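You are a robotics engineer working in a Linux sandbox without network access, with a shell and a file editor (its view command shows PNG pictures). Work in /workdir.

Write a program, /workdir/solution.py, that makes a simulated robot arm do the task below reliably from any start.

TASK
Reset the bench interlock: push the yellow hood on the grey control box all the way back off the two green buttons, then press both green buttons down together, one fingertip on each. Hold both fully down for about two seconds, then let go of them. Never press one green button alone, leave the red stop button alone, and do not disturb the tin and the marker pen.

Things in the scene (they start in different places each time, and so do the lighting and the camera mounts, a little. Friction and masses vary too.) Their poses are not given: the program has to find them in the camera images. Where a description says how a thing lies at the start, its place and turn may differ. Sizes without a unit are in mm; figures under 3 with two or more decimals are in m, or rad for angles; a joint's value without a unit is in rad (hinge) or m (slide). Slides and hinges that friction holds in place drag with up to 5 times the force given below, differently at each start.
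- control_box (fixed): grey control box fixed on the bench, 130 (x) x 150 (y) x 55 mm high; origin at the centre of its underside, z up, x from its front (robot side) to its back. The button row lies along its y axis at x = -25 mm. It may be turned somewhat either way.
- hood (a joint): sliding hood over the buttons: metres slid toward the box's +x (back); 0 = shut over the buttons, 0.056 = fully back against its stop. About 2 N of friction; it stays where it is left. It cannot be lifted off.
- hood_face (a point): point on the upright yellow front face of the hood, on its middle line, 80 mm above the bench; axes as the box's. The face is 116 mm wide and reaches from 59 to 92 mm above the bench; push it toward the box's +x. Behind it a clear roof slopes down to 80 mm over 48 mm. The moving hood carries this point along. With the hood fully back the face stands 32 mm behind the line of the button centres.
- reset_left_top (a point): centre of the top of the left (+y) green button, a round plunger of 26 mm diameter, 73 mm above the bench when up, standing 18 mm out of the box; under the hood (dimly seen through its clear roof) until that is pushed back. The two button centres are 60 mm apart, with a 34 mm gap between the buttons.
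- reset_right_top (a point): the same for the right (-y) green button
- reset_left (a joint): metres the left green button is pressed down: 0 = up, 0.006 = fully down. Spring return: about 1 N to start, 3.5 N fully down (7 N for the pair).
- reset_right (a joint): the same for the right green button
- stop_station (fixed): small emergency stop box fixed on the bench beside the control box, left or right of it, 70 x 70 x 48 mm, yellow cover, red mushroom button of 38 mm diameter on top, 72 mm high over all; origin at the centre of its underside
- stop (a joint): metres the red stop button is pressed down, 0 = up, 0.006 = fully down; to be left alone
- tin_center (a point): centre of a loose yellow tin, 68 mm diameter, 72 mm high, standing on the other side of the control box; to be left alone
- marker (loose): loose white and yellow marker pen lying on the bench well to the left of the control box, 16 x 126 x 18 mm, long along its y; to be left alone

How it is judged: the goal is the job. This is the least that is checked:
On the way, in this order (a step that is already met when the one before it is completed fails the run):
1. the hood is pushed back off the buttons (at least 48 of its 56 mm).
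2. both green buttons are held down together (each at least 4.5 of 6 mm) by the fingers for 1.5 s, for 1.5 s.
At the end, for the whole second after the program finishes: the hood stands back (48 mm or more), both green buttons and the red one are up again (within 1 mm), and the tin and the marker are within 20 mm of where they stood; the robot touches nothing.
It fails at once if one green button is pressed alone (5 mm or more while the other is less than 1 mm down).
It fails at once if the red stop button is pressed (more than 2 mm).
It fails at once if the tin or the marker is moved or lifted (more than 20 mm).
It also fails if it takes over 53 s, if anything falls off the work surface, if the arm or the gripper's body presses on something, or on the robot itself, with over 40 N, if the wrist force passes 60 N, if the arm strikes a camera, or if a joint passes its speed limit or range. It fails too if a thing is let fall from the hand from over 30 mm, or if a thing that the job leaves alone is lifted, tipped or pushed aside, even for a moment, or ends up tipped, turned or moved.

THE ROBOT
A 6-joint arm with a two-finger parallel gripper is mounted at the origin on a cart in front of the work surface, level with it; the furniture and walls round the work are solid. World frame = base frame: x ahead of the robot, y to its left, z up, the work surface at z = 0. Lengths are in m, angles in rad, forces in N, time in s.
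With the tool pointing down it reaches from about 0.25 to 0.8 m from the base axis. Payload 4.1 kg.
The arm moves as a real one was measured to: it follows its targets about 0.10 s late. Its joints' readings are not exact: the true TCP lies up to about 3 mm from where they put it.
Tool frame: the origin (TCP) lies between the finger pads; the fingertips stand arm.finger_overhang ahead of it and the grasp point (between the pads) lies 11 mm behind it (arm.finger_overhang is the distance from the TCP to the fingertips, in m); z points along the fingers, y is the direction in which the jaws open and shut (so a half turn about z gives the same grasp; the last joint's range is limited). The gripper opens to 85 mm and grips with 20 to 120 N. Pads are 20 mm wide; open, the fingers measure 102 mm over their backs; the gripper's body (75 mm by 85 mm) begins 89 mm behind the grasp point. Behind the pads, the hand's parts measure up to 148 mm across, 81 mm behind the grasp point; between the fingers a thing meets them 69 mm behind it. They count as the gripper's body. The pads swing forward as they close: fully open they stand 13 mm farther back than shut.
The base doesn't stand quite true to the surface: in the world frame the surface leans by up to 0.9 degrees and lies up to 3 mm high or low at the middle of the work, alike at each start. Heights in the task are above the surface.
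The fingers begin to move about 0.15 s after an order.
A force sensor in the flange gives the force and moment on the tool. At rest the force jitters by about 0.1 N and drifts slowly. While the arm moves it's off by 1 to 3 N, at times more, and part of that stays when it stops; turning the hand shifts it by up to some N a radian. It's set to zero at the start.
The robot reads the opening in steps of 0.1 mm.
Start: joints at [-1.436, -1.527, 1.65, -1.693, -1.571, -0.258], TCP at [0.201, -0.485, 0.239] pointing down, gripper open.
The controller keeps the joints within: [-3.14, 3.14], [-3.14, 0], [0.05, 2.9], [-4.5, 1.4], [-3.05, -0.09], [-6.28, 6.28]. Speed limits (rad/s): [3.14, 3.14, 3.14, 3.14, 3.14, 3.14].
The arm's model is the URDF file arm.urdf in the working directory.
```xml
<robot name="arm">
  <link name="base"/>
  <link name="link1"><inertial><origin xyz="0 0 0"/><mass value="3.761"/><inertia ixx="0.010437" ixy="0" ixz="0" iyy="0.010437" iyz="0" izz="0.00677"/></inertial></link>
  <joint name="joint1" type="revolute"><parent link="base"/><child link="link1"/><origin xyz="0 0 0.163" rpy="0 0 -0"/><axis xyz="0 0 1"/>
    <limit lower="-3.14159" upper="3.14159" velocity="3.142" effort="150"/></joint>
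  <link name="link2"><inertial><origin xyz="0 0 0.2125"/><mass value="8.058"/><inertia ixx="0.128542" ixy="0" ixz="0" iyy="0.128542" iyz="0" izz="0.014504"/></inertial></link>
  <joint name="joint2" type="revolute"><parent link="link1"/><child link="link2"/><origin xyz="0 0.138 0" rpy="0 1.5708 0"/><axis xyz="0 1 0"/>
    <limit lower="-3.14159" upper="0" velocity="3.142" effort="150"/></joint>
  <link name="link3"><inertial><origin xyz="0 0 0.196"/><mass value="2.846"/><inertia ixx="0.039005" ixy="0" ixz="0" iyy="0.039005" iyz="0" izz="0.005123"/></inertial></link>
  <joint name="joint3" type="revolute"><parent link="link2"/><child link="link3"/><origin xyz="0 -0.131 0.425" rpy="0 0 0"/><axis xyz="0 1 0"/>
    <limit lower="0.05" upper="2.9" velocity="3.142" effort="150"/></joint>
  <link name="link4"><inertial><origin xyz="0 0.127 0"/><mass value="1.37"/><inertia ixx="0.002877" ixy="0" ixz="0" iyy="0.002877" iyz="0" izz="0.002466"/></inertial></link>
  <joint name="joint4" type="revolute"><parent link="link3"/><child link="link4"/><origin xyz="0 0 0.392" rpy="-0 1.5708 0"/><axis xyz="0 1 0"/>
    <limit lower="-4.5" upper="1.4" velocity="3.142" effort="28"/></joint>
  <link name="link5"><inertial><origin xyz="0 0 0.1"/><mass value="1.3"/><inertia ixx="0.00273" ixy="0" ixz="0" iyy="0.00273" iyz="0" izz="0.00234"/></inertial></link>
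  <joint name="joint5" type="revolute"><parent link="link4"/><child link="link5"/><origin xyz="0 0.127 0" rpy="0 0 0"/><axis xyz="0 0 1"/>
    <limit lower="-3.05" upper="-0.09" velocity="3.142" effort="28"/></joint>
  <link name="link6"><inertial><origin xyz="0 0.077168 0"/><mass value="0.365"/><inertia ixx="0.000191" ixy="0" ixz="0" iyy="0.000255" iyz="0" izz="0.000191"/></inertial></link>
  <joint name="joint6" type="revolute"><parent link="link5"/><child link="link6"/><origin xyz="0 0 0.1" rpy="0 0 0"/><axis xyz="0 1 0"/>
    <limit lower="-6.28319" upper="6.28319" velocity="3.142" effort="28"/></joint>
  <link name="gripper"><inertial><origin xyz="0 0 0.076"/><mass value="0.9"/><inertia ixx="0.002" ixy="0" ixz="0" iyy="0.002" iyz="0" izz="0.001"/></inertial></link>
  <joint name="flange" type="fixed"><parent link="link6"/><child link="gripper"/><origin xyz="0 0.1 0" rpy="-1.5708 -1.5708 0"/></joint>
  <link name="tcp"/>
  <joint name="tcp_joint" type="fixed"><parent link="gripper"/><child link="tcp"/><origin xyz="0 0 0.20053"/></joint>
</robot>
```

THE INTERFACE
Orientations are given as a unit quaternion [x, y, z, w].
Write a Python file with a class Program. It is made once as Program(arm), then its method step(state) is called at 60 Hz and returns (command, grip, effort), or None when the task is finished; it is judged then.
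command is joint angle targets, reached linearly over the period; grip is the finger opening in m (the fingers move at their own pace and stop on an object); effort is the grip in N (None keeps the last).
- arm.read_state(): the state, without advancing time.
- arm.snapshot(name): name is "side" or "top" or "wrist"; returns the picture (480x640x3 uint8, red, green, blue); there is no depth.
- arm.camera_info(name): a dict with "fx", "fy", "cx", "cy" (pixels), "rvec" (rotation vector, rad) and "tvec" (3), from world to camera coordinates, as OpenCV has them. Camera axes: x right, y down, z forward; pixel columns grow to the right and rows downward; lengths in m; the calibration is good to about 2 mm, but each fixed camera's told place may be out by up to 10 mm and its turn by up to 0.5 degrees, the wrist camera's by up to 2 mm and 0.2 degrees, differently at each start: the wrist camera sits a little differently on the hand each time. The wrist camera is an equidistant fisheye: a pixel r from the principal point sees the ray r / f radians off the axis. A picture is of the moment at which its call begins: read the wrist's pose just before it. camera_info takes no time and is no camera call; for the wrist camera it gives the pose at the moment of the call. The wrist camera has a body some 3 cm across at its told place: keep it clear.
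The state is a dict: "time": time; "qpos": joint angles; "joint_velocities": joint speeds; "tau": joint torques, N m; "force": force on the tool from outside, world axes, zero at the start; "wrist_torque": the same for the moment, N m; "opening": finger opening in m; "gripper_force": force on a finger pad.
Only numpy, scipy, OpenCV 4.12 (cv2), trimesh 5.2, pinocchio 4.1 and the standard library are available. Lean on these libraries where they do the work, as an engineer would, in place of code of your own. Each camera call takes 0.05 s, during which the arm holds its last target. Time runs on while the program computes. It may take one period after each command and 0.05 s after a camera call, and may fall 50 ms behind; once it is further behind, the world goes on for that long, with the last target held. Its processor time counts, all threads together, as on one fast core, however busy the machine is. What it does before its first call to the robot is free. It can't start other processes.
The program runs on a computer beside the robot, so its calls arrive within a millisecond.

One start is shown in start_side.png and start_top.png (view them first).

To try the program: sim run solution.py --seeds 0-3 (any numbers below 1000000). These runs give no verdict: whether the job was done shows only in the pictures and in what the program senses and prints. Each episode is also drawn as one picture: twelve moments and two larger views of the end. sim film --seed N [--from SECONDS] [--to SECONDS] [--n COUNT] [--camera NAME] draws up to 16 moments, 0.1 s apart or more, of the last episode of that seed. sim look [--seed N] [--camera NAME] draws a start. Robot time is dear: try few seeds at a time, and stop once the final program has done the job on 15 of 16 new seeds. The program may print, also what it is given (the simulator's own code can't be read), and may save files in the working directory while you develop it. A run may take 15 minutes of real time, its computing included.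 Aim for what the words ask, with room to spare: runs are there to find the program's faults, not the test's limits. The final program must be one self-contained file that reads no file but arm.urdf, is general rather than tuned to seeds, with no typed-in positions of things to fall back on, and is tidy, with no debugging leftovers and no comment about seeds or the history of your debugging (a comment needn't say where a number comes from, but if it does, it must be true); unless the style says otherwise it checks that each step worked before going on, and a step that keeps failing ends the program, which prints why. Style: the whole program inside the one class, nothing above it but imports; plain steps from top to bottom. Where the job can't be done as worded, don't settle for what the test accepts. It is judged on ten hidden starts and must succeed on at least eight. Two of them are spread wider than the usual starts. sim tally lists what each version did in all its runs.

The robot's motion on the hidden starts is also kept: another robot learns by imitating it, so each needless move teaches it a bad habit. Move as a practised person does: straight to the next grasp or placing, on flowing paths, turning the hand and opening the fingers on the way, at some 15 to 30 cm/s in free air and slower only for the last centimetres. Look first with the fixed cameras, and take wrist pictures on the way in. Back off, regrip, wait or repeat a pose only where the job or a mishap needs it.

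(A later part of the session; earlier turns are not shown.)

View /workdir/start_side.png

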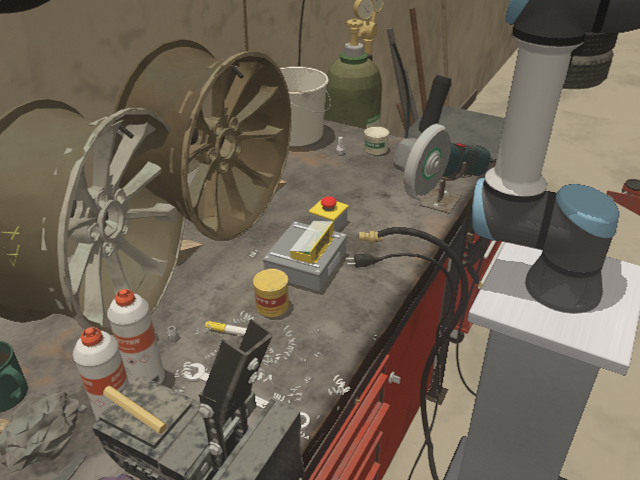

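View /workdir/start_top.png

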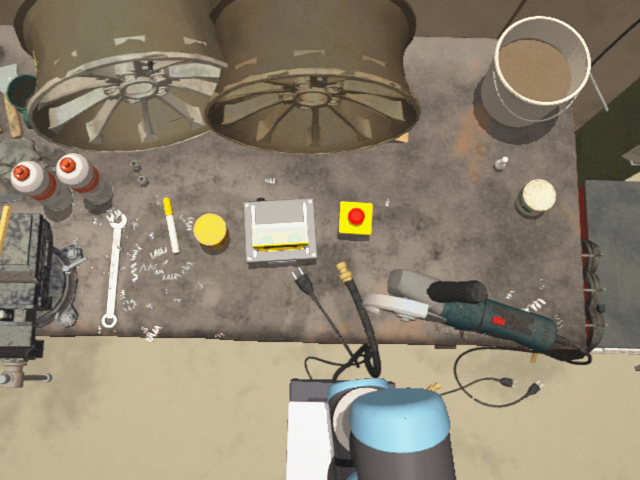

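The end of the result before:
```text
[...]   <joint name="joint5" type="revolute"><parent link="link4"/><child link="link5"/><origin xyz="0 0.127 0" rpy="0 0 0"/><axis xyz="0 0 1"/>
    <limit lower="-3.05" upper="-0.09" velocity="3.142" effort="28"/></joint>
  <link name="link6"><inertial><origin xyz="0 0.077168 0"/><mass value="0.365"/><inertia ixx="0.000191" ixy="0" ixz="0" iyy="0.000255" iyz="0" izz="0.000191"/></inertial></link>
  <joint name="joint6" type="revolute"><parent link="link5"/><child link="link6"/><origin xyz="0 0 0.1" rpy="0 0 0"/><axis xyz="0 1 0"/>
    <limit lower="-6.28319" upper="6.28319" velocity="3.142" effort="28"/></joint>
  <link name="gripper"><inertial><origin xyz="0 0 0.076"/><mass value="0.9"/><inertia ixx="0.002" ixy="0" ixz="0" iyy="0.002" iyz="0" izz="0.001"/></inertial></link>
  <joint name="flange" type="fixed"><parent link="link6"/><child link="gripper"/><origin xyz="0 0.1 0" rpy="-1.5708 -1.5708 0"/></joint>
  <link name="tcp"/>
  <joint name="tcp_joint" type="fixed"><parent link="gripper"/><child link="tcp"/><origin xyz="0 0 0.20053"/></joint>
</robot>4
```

```bash
cd /workdir; for c in run look film tally; do sim $c --help; done; ls pics
mkdir -p dev; cat > probe.py <<'E'
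import numpy as np, cv2, pickle, time
class Program:
    def __init__(s, arm):
        s.arm=arm
        print([a for a in dir(arm) if not a.startswith('_')], arm.finger_overhang)
        d={}
        for n in ('top','side','wrist'):
            d[n]=(arm.camera_info(n),arm.snapshot(n)); print(n,d[n][0])
        d['st']=arm.read_state(); print(d['st'])
        pickle.dump(d,open('dev/start_%d.pkl'%time.time_ns(),'wb'))
    def step(s,st): return None
E
sim run probe.py --seeds 0-1; ls dev pics
```

```text
usage: sim run [-h] [--seeds SEEDS] [--film] program

positional arguments:
  program

options:
  -h, --help     show this help message and exit
  --seeds SEEDS
  --film
usage: sim look [-h] [--seed SEED] [--camera CAMERA]

options:
  -h, --help       show this help message and exit
  --seed SEED
  --camera CAMERA
usage: sim film [-h] [--seed SEED] [--from START] [--to STOP] [--n N]
                [--camera CAMERA]

options:
  -h, --help       show this help message and exit
  --seed SEED
  --from START
  --to STOP
  --n N
  --camera CAMERA
usage: sim tally [-h] [program]

positional arguments:
  program

options:
  -h, --help  show this help message and exit
seed 0: ran (1.45 s)
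  peaks (forces smoothed over 0.04 s; joint_speed as a share of its limit): {'wrist_N': 0.03, 'joint_speed': 0.0}
  printed:
    ['Unreachable', 'camera_info', 'finger_overhang', 'read_state', 'snapshot'] 0.008
    top {'fx': 630.3493887167389, 'fy': 630.3493887167389, 'cx': 310.92110512648344, 'cy': 235.6913990964506, 'rvec': array([ 2.12202935, -2.12317972,  0.1949746 ]), 'tvec': array([0.14654539, 0.52110022, 1.29427504])}
    side {'fx': 608.7806715420957, 'fy': 608.7806715420957, 'cx': 322.03241543444943, 'cy': 234.3592019637877, 'rvec': array([ 0.62912967, -2.52247272,  1.31190302]), 'tvec': array([0.49147496, 0.12763038, 1.26453409])}
    wrist {'fx': 383.69891955661046, 'fy': 383.69891955661046, 'cx': 314.4417492285153, 'cy': 241.0800108254176, 'rvec': array([-0.59757758,  3.01369232,  0.36930542]), 'tvec': array([-0.02373698,  0.47776816,  0.5501675 ])}
    {'time': 0.15, 'qpos': array([-1.4361  , -1.527096,  1.649604, -1.693212, -1.5708  , -0.258096]), 'joint_velocities': array([-4.16095425e-05,  5.65533347e-05,  4.64501656e-04,  2.33047238e-04,
           -5.49375809e-04,  2.14336071e-04]), 'tau': array([ 1.25953752e-01, -2.45134563e+01, -2.29833982e+01, -2.52236980e+00,
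            2.05923682e-02, -7.01765095e-03]), 'force': array([-0.02870233,  0.11798112, -0.06779759]), 'wrist_torque': array([ 0.00046938, -0.00521301,  0.00182001]), 'gripper_force': 0.0, 'opening': 0.08536}
seed 1: ran (1.45 s)
  peaks (forces smoothed over 0.04 s; joint_speed as a share of its limit): {'wrist_N': 0.03, 'joint_speed': 0.0}
  printed:
    ['Unreachable', 'camera_info', 'finger_overhang', 'read_state', 'snapshot'] 0.008
    top {'fx': 630.3493887167389, 'fy': 630.3493887167389, 'cx': 310.92110512648344, 'cy': 235.6913990964506, 'rvec': array([ 2.11529834, -2.15638123,  0.17063976]), 'tvec': array([0.14382754, 0.48070749, 1.30005586])}
    side {'fx': 608.7806715420957, 'fy': 608.7806715420957, 'cx': 322.03241543444943, 'cy': 234.3592019637877, 'rvec': array([ 0.61440885, -2.55086785,  1.30316407]), 'tvec': array([0.4853885 , 0.12579609, 1.28617567])}
    wrist {'fx': 383.69891955661046, 'fy': 383.69891955661046, 'cx': 314.4417492285153, 'cy': 241.0800108254176, 'rvec': array([-0.59757758,  3.01369232,  0.36930542]), 'tvec': array([-0.02373472,  0.47776877,  0.55016606])}
    {'time': 0.15, 'qpos': array([-1.4361  , -1.527096,  1.649592, -1.693188, -1.5708  , -0.258096]), 'joint_velocities': array([-3.51257460e-04,  1.13551370e-03, -5.18677761e-04, -2.61324533e-05,
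           -6.47201034e-04, -1.01161434e-03]), 'tau': array([ 1.03887018e-01, -2.45220934e+01, -2.29810460e+01, -2.53945720e+00,
            2.10039483e-02, -3.50900367e-04]), 'force': array([ 0.12481264, -0.02799157,  0.03462657]), 'wrist_torque': array([ 0.00454938, -0.00176074,  0.00457667]), 'gripper_force': 0.0, 'opening': 0.08536}
2 run
dev:
start_1799216608128725665.pkl
start_1799216608146759818.pkl

pics:
```

```bash
cd /workdir; sim run probe.py --seeds 2-11 | grep -c ran; cat > dev/v.py <<'E'
import pickle,glob,cv2,numpy as np
fs=sorted(glob.glob('dev/start_*.pkl'))
T=[];S=[]
for f in fs:
    d=pickle.load(open(f,'rb'))
    T.append(cv2.resize(d['top'][1][140:320,170:410],None,fx=2,fy=2,interpolation=cv2.INTER_CUBIC))
    S.append(cv2.resize(d['side'][1][160:340,190:430],None,fx=2,fy=2,interpolation=cv2.INTER_CUBIC))
    for n in ('top','side','wrist'):
        c=d[n][0];R=cv2.Rodrigues(c['rvec'])[0];print(n,(-R.T@c['tvec']).round(3),R[2].round(3),end=' ')
    print()
for n,L in(('T',T),('S',S)):
    cv2.imwrite(f'dev/{n}.png',np.vstack([np.hstack(L[i:i+4]) for i in range(0,12,4)])[...,::-1])
cv2.imwrite('dev/w.png',d['wrist'][1][...,::-1])
E
python3 dev/v.py; ls pics
```

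View /workdir/dev/T.png

View /workdir/dev/S.png

View /workdir/dev/w.png

```text
10
top [0.268 0.133 1.361] [ 0.161  0.001 -0.987] side [-0.007  1.083  0.855] [ 0.368 -0.722 -0.586] wrist [ 0.206 -0.56   0.419] [-0.092  0.223 -0.97 ] 
top [0.273 0.143 1.369] [ 0.185  0.003 -0.983] side [-0.025  1.079  0.832] [ 0.389 -0.721 -0.573] wrist [ 0.206 -0.56   0.419] [-0.092  0.223 -0.97 ] 
top [0.272 0.124 1.388] [ 0.168  0.005 -0.986] side [-0.025  1.08   0.849] [ 0.4   -0.707 -0.583] wrist [ 0.206 -0.56   0.419] [-0.092  0.223 -0.97 ] 
top [0.258 0.124 1.394] [ 0.182  0.009 -0.983] side [-1.000e-03  1.081e+00  8.510e-01] [ 0.398 -0.708 -0.583] wrist [ 0.206 -0.56   0.419] [-0.092  0.223 -0.97 ] 
top [0.27  0.131 1.356] [ 0.187 -0.004 -0.982] side [-0.018  1.083  0.856] [ 0.394 -0.718 -0.574] wrist [ 0.206 -0.56   0.419] [-0.092  0.223 -0.97 ] 
top [0.246 0.13  1.387] [ 0.193  0.    -0.981] side [0.002 1.073 0.843] [ 0.38  -0.71  -0.593] wrist [ 0.206 -0.56   0.419] [-0.092  0.223 -0.97 ] 
top [0.253 0.113 1.391] [ 0.178  0.008 -0.984] side [-0.023  1.078  0.859] [ 0.395 -0.702 -0.593] wrist [ 0.206 -0.56   0.419] [-0.092  0.223 -0.97 ] 
top [0.268 0.14  1.359] [ 0.172 -0.022 -0.985] side [-0.024  1.062  0.828] [ 0.403 -0.715 -0.572] wrist [ 0.206 -0.56   0.419] [-0.092  0.223 -0.97 ] 
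top [0.247 0.128 1.387] [ 0.197  0.017 -0.98 ] side [-0.007  1.061  0.837] [ 0.401 -0.697 -0.595] wrist [ 0.206 -0.56   0.419] [-0.092  0.223 -0.97 ] 
top [0.245 0.135 1.383] [ 0.197 -0.011 -0.98 ] side [0.003 1.085 0.851] [ 0.382 -0.718 -0.582] wrist [ 0.206 -0.56   0.419] [-0.092  0.223 -0.97 ] 
top [0.259 0.124 1.392] [ 0.178 -0.007 -0.984] side [-0.011  1.103  0.834] [ 0.383 -0.724 -0.574] wrist [ 0.206 -0.56   0.419] [-0.092  0.223 -0.97 ] 
top [0.245 0.129 1.361] [ 0.201  0.006 -0.98 ] side [-0.018  1.076  0.841] [ 0.407 -0.711 -0.574] wrist [ 0.206 -0.56   0.419] [-0.092  0.223 -0.97 ]
```

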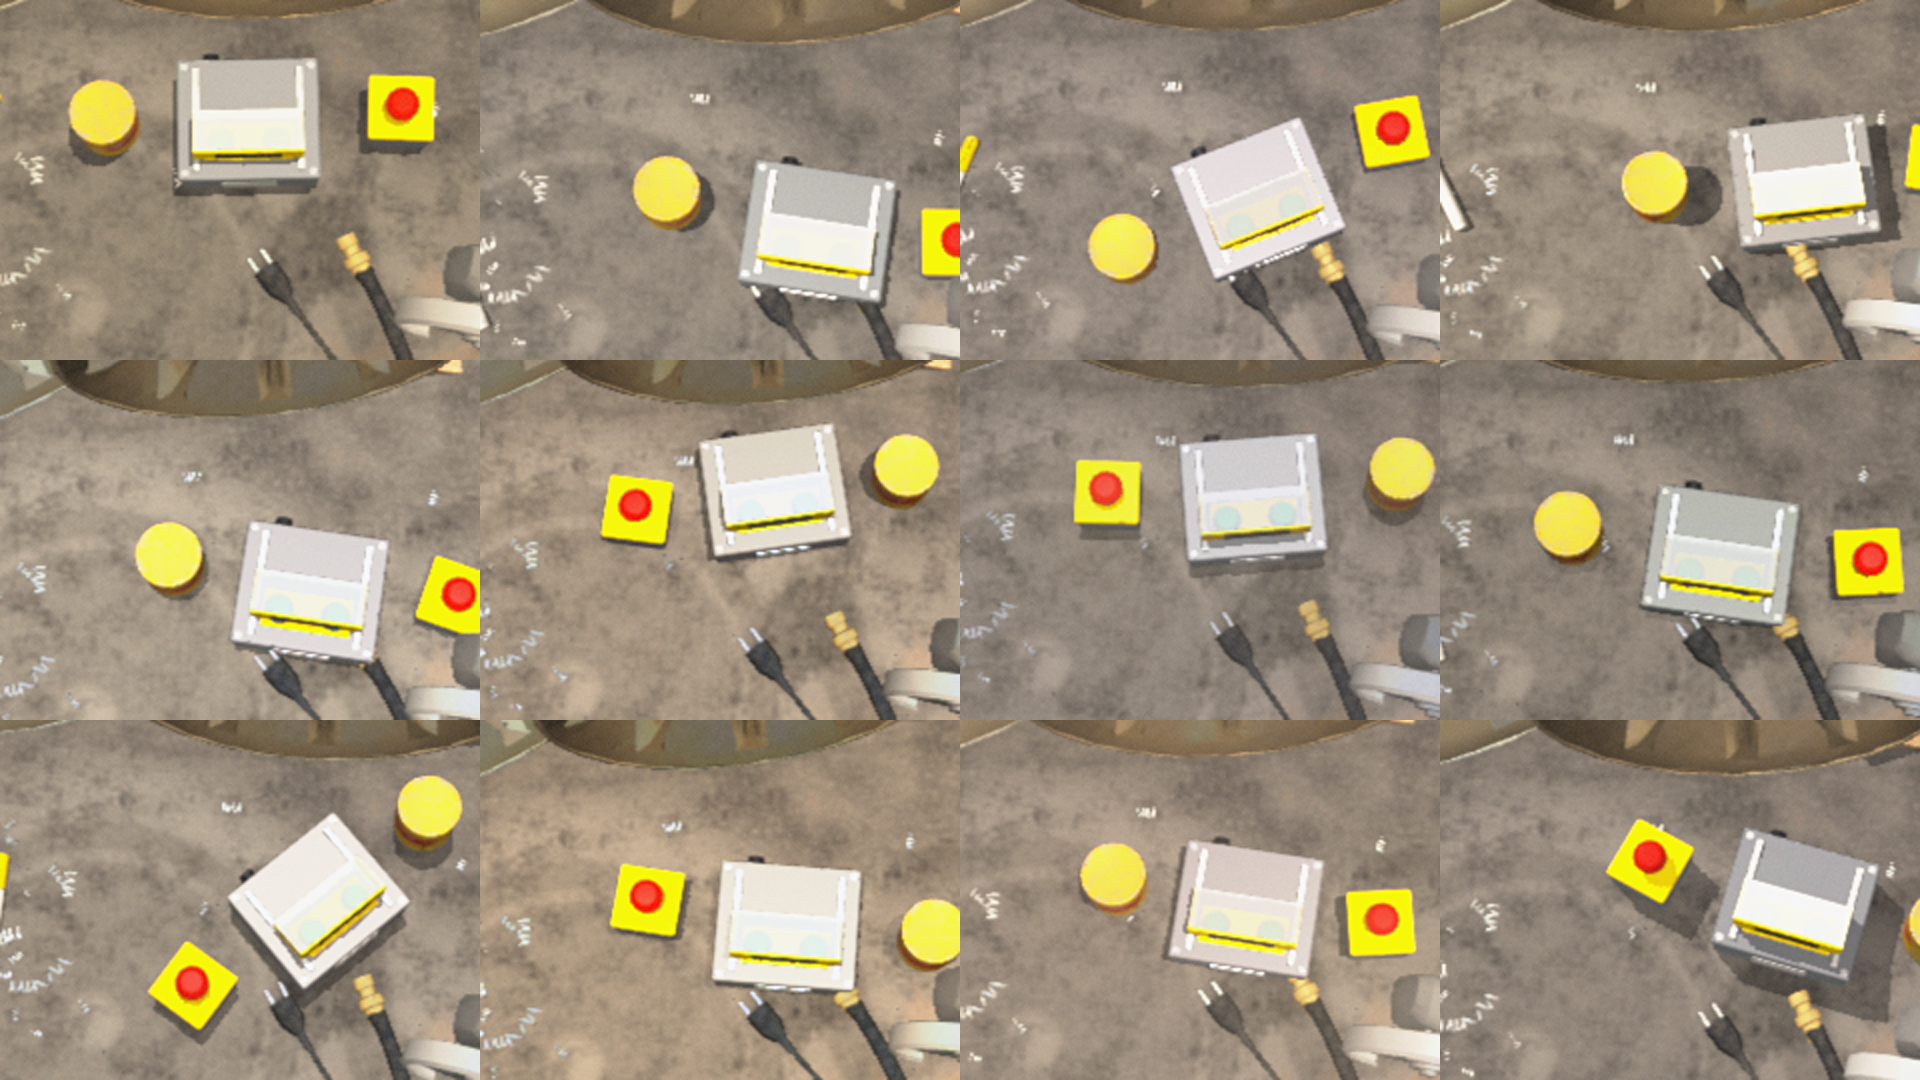

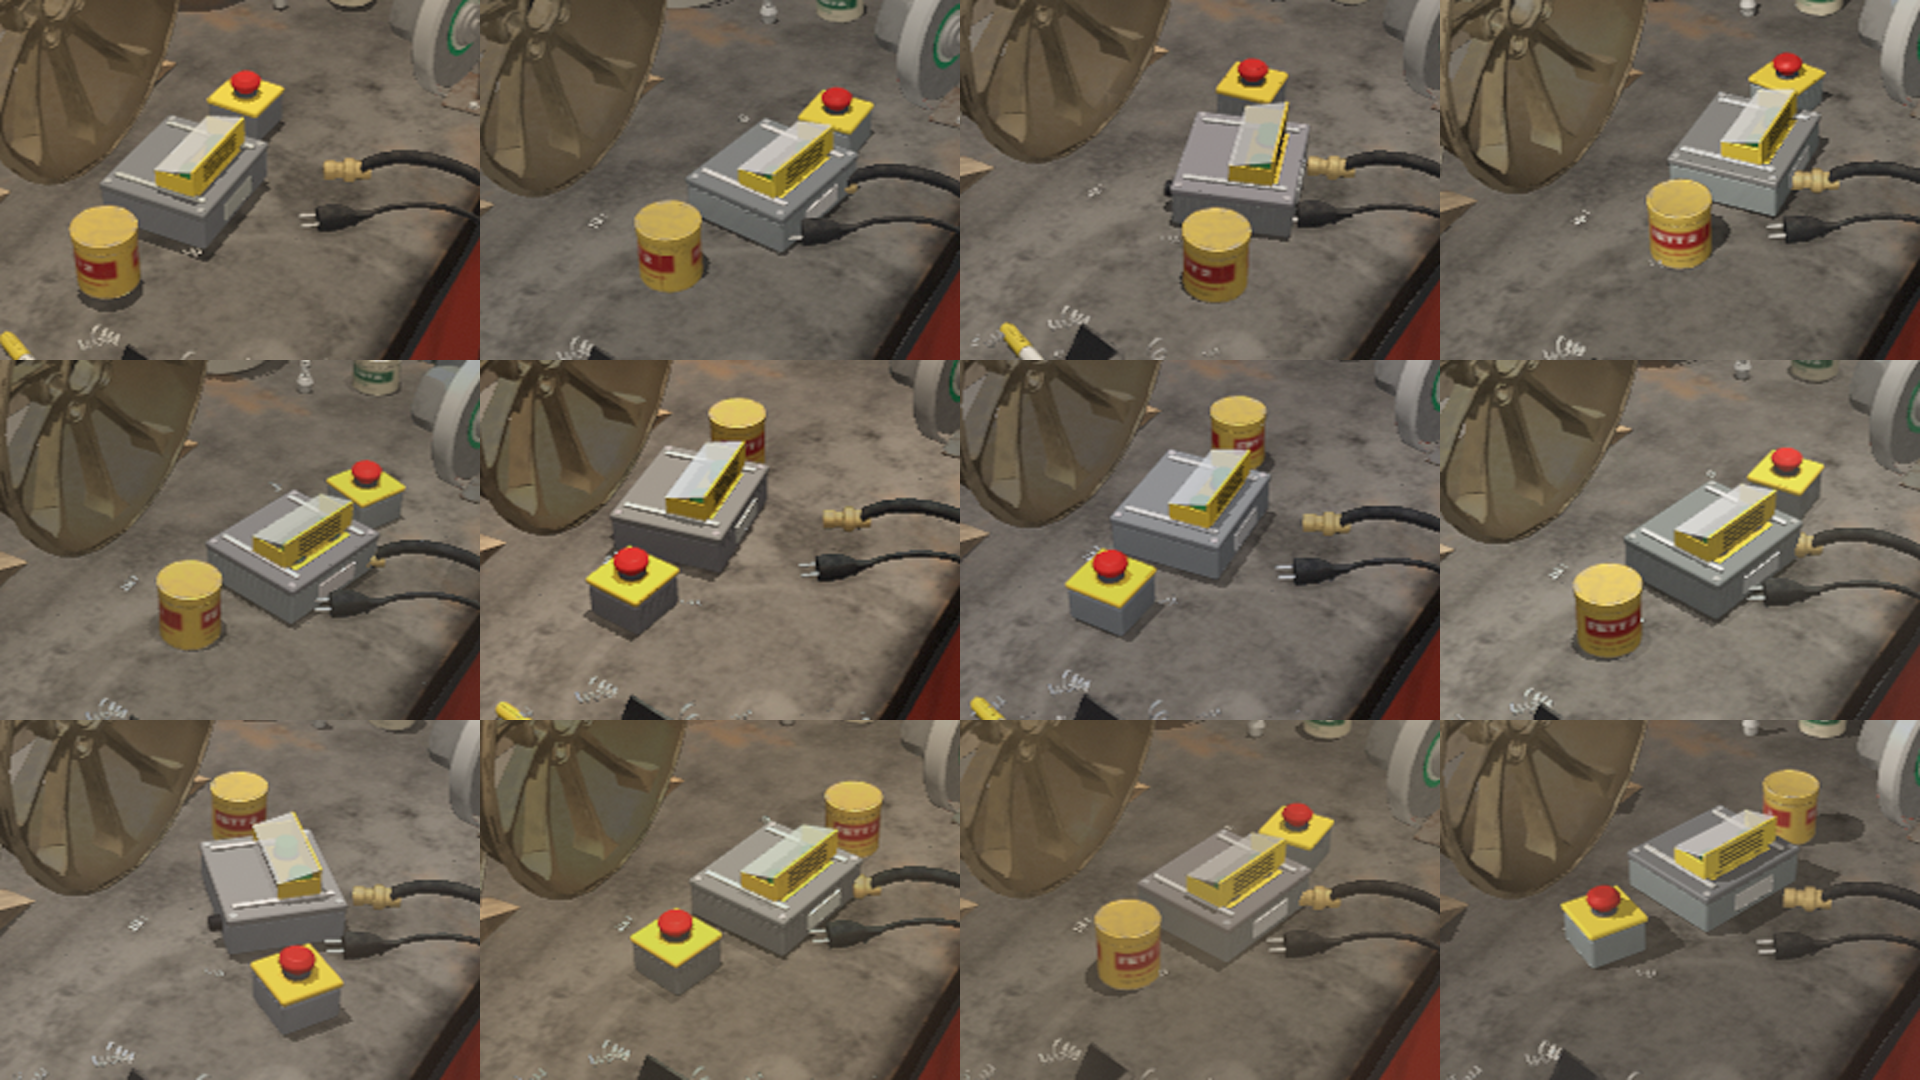

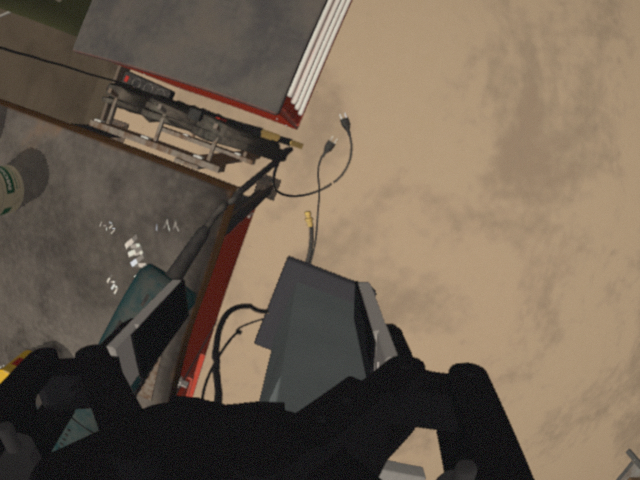

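```bash
cd /workdir; cat > dev/g.py <<'E'
import pickle,glob,cv2,numpy as np,pinocchio as pin
np.set_printoptions(precision=4,suppress=True)
fs=sorted(glob.glob('dev/start_*.pkl'))
d=pickle.load(open(fs[0],'rb'))
m=pin.buildModelFromUrdf('arm.urdf');da=m.createData();pin.framesForwardKinematics(m,da,d['st']['qpos'])
T=da.oMf[m.getFrameId('tcp')];print(T)
c=d['wrist'][0];R=cv2.Rodrigues(c['rvec'])[0];C=pin.SE3(R,c['tvec']).inverse();print(T.inverse()*C)
cv2.imwrite('dev/a.png',np.hstack([cv2.resize(d[n][1],None,fx=1.5,fy=1.5) for n in('top','side')])[...,::-1])
def ray(n,u,v):
    c=d[n][0];R=cv2.Rodrigues(c['rvec'])[0];r=R.T@np.array([(u-c['cx'])/c['fx'],(v-c['cy'])/c['fy'],1]);return -R.T@c['tvec'],r/np.linalg.norm(r)
def tri(a,b):
    o1,r1=ray('top',*a);o2,r2=ray('side',*b);t=np.linalg.lstsq(np.c_[r1,-r2],o2-o1,rcond=None)[0];return o1+t[0]*r1,o2+t[1]*r2
if __name__=='__main__':
  print('handle',tri((480,292),(441,80)))
  print('disc',tri((395,303),(437,126)))
  print('stop',tri((356,216),(328,201)))
  print('hub',tri((313,98),(228,143)))
  print('wheeltop',tri((313,62),(248,54)))
E
python3 dev/g.py
```

View /workdir/dev/a.png

```text
  R =
    0.382773    -0.923842 -2.20299e-05
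   -0.923842    -0.382773  0.000108762
-0.000108912 -2.12791e-05           -1
  p =  0.200949 -0.485005  0.239153

  R =
 -0.00132427    -0.970446    -0.241314
    0.999999   -0.0012408 -0.000497836
   0.0001837    -0.241314     0.970447
  p = 0.0714198 0.0246052   -0.1794

handle (array([ 0.3351, -0.1306,  0.3647]), array([ 0.3301, -0.132 ,  0.3647]))
disc (array([ 0.3228, -0.0018,  0.3195]), array([ 0.293 , -0.0097,  0.319 ]))
stop (array([0.5108, 0.0425, 0.1079]), array([0.5087, 0.0417, 0.1075]))
hub (array([0.7091, 0.1256, 0.2452]), array([0.7089, 0.1255, 0.2451]))
wheeltop (array([0.6819, 0.126 , 0.4592]), array([0.6507, 0.1109, 0.445 ]))
```

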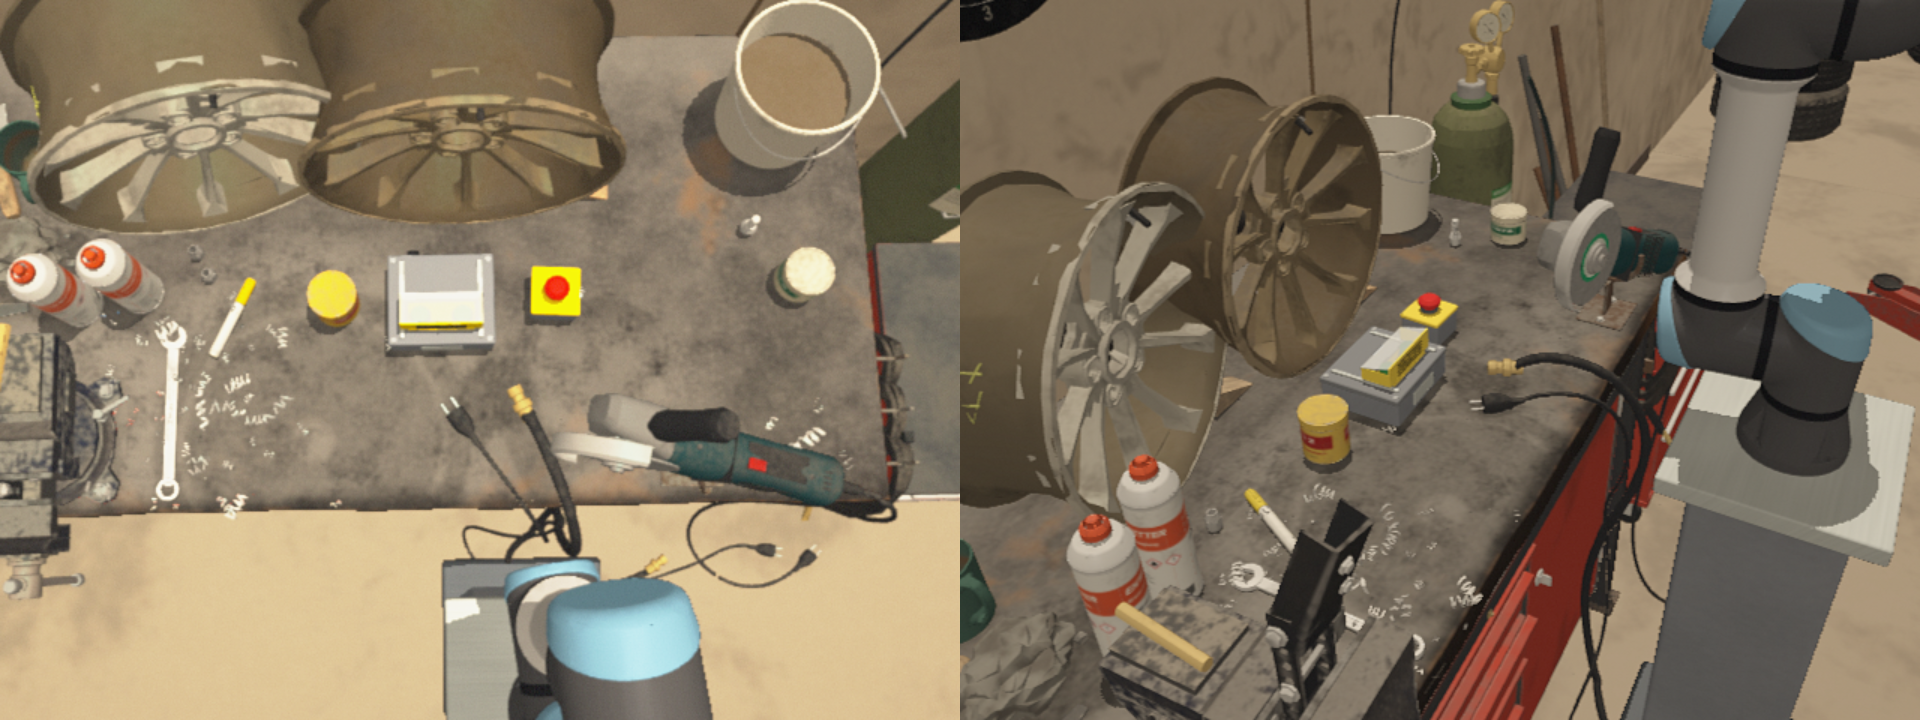

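```bash
cd /workdir; cat > dev/g2.py <<'E'
from g import *
def t(n,a,b): print(n,tri((a[0]/1.5,a[1]/1.5),((b[0]-960)/1.5,b[1]/1.5)))
t('handle',(726,424),(1608,131));t('disc',(610,447),(1603,203));t('stop',(556,288),(1429,299));t('hub',(460,138),(1291,230));t('wtop',(460,97),(1325,97));t('wbot',(460,220),(1290,375))
t('tin',(331,294),(1323,410));t('bottle',(91,256),(1143,462));t('wheel2hub',(200,133),(1118,345));t('hose',(519,398),(1501,367));t('plug',(458,418),(1495,403))
t('bucket',(808,65),(1395,132))
E
python3 dev/g2.py | tail -12
```

```text
handle (array([ 0.3517, -0.1446,  0.3397]), array([ 0.3515, -0.1447,  0.3397]))
disc (array([ 0.3327, -0.0266,  0.2841]), array([ 0.3142, -0.0318,  0.2837]))
stop (array([0.5674, 0.008 , 0.076 ]), array([0.5662, 0.0075, 0.0757]))
hub (array([0.7302, 0.1372, 0.2228]), array([0.7246, 0.1345, 0.2205]))
wtop (array([0.6866, 0.1357, 0.4397]), array([0.6566, 0.1211, 0.426 ]))
wbot (array([ 0.7059,  0.1405, -0.0447]), array([ 0.74  ,  0.1577, -0.034 ]))
tin (array([0.564 , 0.3207, 0.0804]), array([0.5613, 0.3195, 0.0797]))
bottle (array([0.589 , 0.6038, 0.2098]), array([0.5863, 0.6023, 0.2085]))
wheel2hub (array([0.7445, 0.4678, 0.2208]), array([0.7437, 0.4672, 0.2203]))
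hose (array([0.4199, 0.0612, 0.028 ]), array([0.4161, 0.0599, 0.0276]))
plug (array([0.3929, 0.1481, 0.0314]), array([0.3871, 0.1462, 0.0308]))
bucket (array([ 0.8364, -0.324 ,  0.1881]), array([ 0.8166, -0.3325,  0.1818]))
```

```bash
cd /workdir; cat > dev/top.py <<'E'
import pickle,glob,cv2,numpy as np
def find(cam,img,dbg=None):
    R=cv2.Rodrigues(cam['rvec'])[0];K=np.array([[cam['fx'],0,cam['cx']],[0,cam['fy'],cam['cy']],[0,0,1]])
    res=0.001;x0,y0=0.3,-0.25
    H=K@np.c_[R[:,0]*res,R[:,1]*res,R@[x0,y0,0.08]+cam['tvec']]
    flat=cv2.warpPerspective(img,H,(450,800),flags=cv2.INTER_LINEAR|cv2.WARP_INVERSE_MAP)
    f=flat.astype(int);yel=np.minimum(f[...,0],f[...,1])-f[...,2]
    mask=cv2.morphologyEx((yel>90).astype(np.uint8),cv2.MORPH_CLOSE,np.ones((5,5),np.uint8))
    out=[]
    for c in cv2.findContours(mask,cv2.RETR_EXTERNAL,cv2.CHAIN_APPROX_NONE)[0]:
        (u,v),(a,b),ang=cv2.minAreaRect(c)
        if a>b:a,b,ang=b,a,ang+90
        if b>50: out.append((round(x0+u*res,4),round(y0+v*res,4),round((ang+90)%180-90,1),round(a),round(b)))
    if dbg is not None:
        h=[o for o in out if o[4]>95 and o[3]<45][0];u,v=int((h[0]-x0)/res),int((h[1]-y0)/res)
        dbg.append(cv2.resize(np.hstack([flat[v-80:v+80,u-50:u+70],np.repeat(np.clip(yel,0,255)[v-80:v+80,u-50:u+70,None],3,2).astype(np.uint8)]),None,fx=2,fy=2))
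    return out
if __name__=='__main__':
    L=[]
    for f in sorted(glob.glob('dev/start_*.pkl')):
        print(find(*pickle.load(open(f,'rb'))['top'],L))
    cv2.imwrite('dev/T.png',np.vstack([np.hstack(L[i:i+4]) for i in range(0,12,4)])[...,::-1])
E
python3 dev/top.py
```

View /workdir/dev/T.png

```text
[(0.564, 0.3205, -90.0, 65, 68), (0.517, 0.1695, 0.0, 10, 115), (0.5636, 0.0099, -2.7, 69, 70)]
[(0.5182, 0.247, -53.1, 65, 68), (0.4373, 0.0942, -8.7, 11, 116), (0.4635, -0.0525, -90.0, 69, 69)]
[(0.4406, 0.2582, -29.1, 66, 67), (0.4556, 0.0993, 20.9, 12, 115), (0.5591, -0.0278, 9.5, 69, 70)]
[(0.514, 0.207, 0.0, 66, 68), (0.475, 0.043, 5.0, 13, 118), (0.5285, -0.0976, -10.6, 70, 70)]
[(0.5201, 0.2425, -74.5, 65, 68), (0.4363, 0.1083, -13.1, 15, 115), (0.4526, -0.0481, 65.8, 69, 69)]
[(0.5559, 0.262, -10.0, 69, 70), (0.5353, 0.11, 5.7, 13, 116), (0.5912, -0.0282, 39.8, 66, 67)]
[(0.5515, 0.2695, -90.0, 69, 69), (0.5134, 0.1094, 5.9, 5, 114), (0.5845, -0.0435, 73.3, 65, 67)]
[(0.5229, 0.2702, 41.2, 66, 66), (0.4535, 0.119, -8.8, 14, 115), (0.4807, -0.038, 2.2, 69, 70)]
[(0.4244, 0.2385, -31.9, 69, 70), (0.5026, 0.0842, 43.7, 12, 117), (0.6371, 0.0032, -26.6, 66, 68)]
[(0.5328, 0.2405, -14.7, 70, 71), (0.4538, 0.1033, -10.6, 13, 115), (0.4677, -0.0568, 32.7, 66, 68)]
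[(0.5419, 0.2503, -29.4, 66, 67), (0.4662, 0.1174, -11.0, 15, 116), (0.4822, -0.0303, 1.2, 70, 70)]
[(0.5615, 0.2134, -28.3, 69, 70), (0.4824, 0.07, -15.1, 12, 116), (0.5, -0.09, 0.0, 66, 68)]
```

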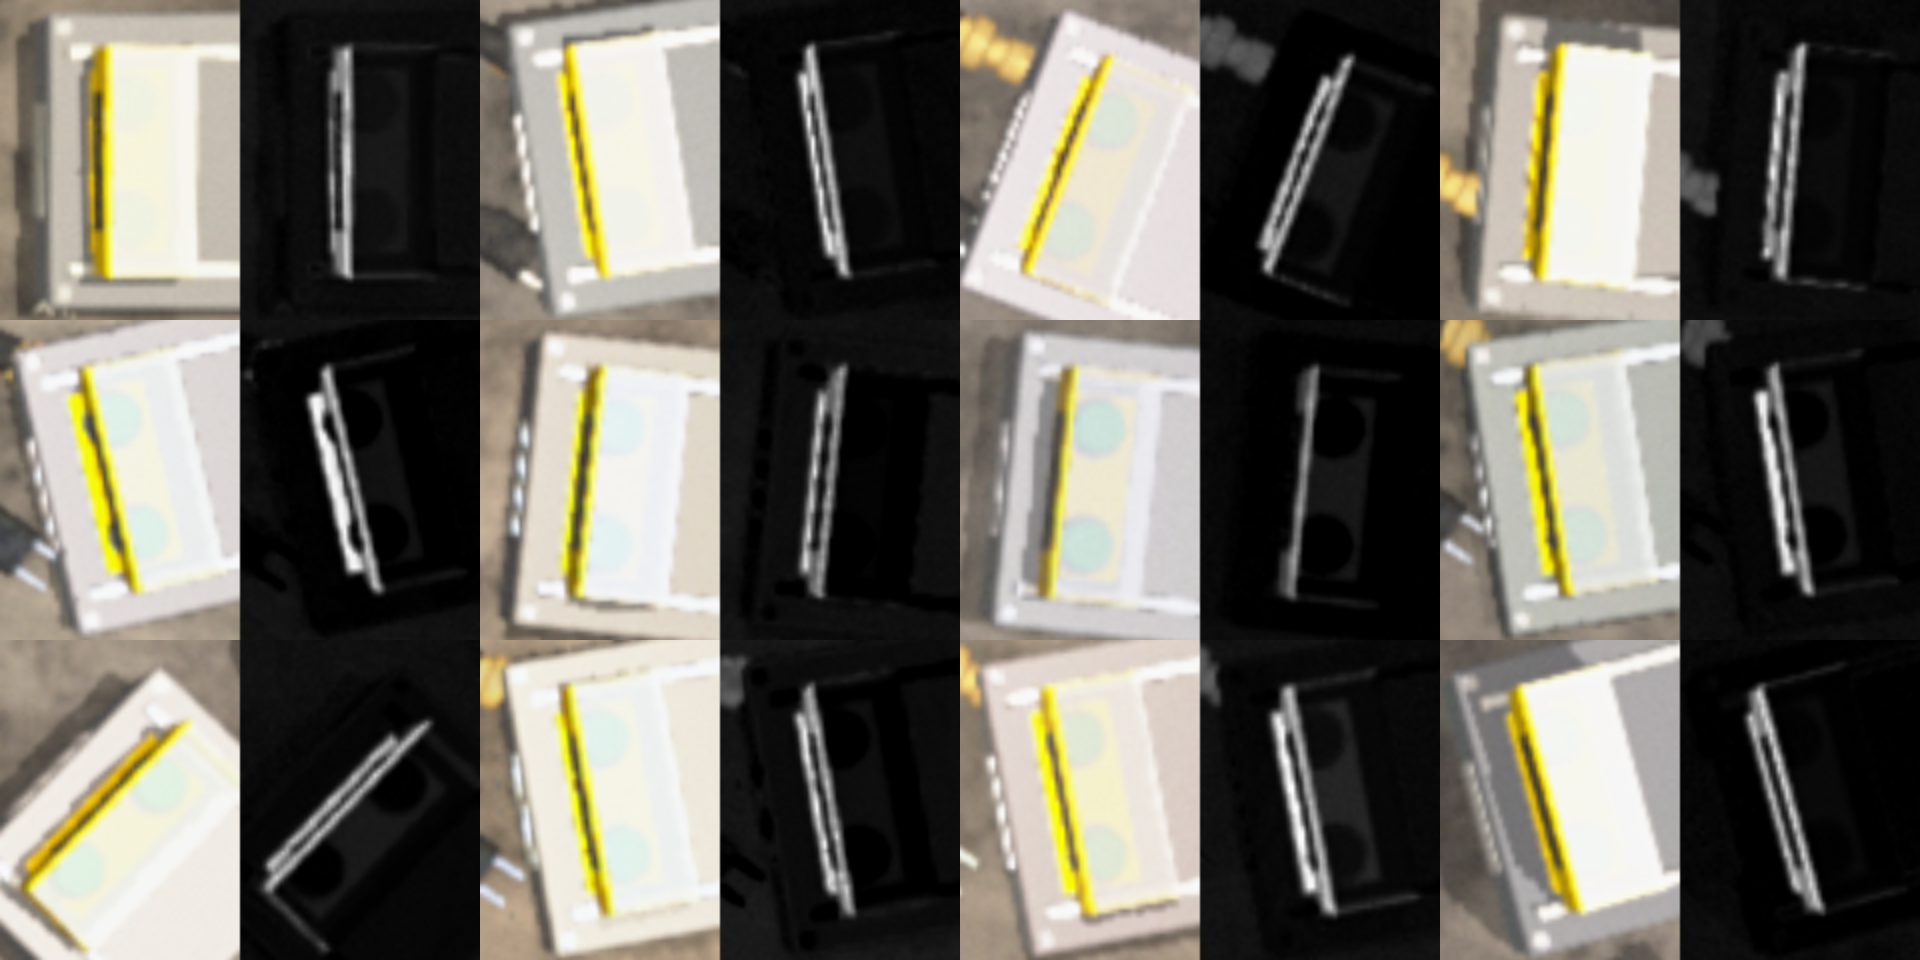

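```bash
cd /workdir; cat > survey.py <<'E'
import numpy as np, cv2, pickle, time, pinocchio as pin
class Program:
    def __init__(s, arm):
        s.arm=arm; s.m=pin.buildModelFromUrdf('arm.urdf'); s.d=s.m.createData(); s.f=s.m.getFrameId('tcp')
        s.q=arm.read_state()['qpos'].copy(); s.g=s.job(); s.log=[]
    def ik(s,p):
        T=pin.SE3(pin.rpy.rpyToMatrix(np.pi,0,p[3]),p[:3])
        for _ in range(3):
            J=pin.computeFrameJacobian(s.m,s.d,s.q,s.f);pin.framesForwardKinematics(s.m,s.d,s.q)
            s.q=s.q+np.linalg.solve(J,pin.log6(s.d.oMf[s.f].actInv(T)).vector)
        return s.q,0.052,40
    def go(s,b,T):
        a=s.p;b=np.array(b);n=int(T*60)
        for i in range(1,n+1):
            u=i/n;s.p=a+(b-a)*u*u*(3-2*u);yield s.ik(s.p)
        for i in range(15): yield s.ik(s.p)
        s.log.append((s.p,s.arm.camera_info('wrist'),s.arm.snapshot('wrist')))
    def job(s):
        cam,img=s.arm.camera_info('top'),s.arm.snapshot('top')
        R=cv2.Rodrigues(cam['rvec'])[0];K=np.array([[cam['fx'],0,cam['cx']],[0,cam['fy'],cam['cy']],[0,0,1]])
        res=0.001;x0,y0=0.3,-0.25
        H=K@np.c_[R[:,0]*res,R[:,1]*res,R@[x0,y0,0.08]+cam['tvec']]
        f=cv2.warpPerspective(img,H,(450,800),flags=cv2.INTER_LINEAR|cv2.WARP_INVERSE_MAP).astype(int);yel=np.minimum(f[...,0],f[...,1])-f[...,2]
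        mask=cv2.morphologyEx((yel>90).astype(np.uint8),cv2.MORPH_CLOSE,np.ones((5,5),np.uint8))
        for c in cv2.findContours(mask,cv2.RETR_EXTERNAL,cv2.CHAIN_APPROX_NONE)[0]:
            (u,v),(a,b),ang=cv2.minAreaRect(c)
            if a>b:a,b,ang=b,a,ang+90
            if b>95 and a<45: x,y,w=x0+u*res,y0+v*res,np.radians((ang+90)%180-90)
        print(x,y,w)
        s.p=np.array([0.201,-0.485,0.239,-1.178])
        yield from s.go([0.25,-0.38,0.41,-1],1.2)
        yield from s.go([0.33,-0.15,0.41,-0.5],1.2)
        yield from s.go([0.36,0.0,0.41,-0.2],1)
        for z in (0.36,0.28,0.22,0.17,0.13):
            yield from s.go([x-0.035*np.cos(w),y-0.035*np.sin(w),z,w],1)
        pickle.dump(s.log,open('dev/sv_%d.pkl'%time.time_ns(),'wb'))
    def step(s,st): return next(s.g,None)
E
sim run survey.py --seeds 2-3; cat > dev/v2.py <<'E'
import pickle,glob,cv2,numpy as np
for k,f in enumerate(sorted(glob.glob('dev/sv_*.pkl'))):
    L=[l[2] for l in pickle.load(open(f,'rb'))][2:]
    cv2.imwrite(f'dev/sv{k}.png',np.vstack([np.hstack(L[i:i+3]) for i in (0,3)])[...,::-1])
E
python3 dev/v2.py
```

View /workdir/dev/sv0.png

View /workdir/dev/sv1.png

```text
seed 2: ran (12.15 s)
  peaks (forces smoothed over 0.04 s; joint_speed as a share of its limit): {'wrist_N': 1.06, 'joint_speed': 0.2}
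  printed:
    0.4749549560546875 0.043017822265625005 0.08673834111079695
seed 3: ran (12.15 s)
  peaks (forces smoothed over 0.04 s; joint_speed as a share of its limit): {'wrist_N': 1.06, 'joint_speed': 0.2}
  printed:
    0.45559207153320314 0.09932083129882813 0.36397895329206437
seed 2 drawn, picture: /workdir/pics/film_14_2.png
seed 3 drawn, picture: /workdir/pics/film_14_3.png
2 run
```

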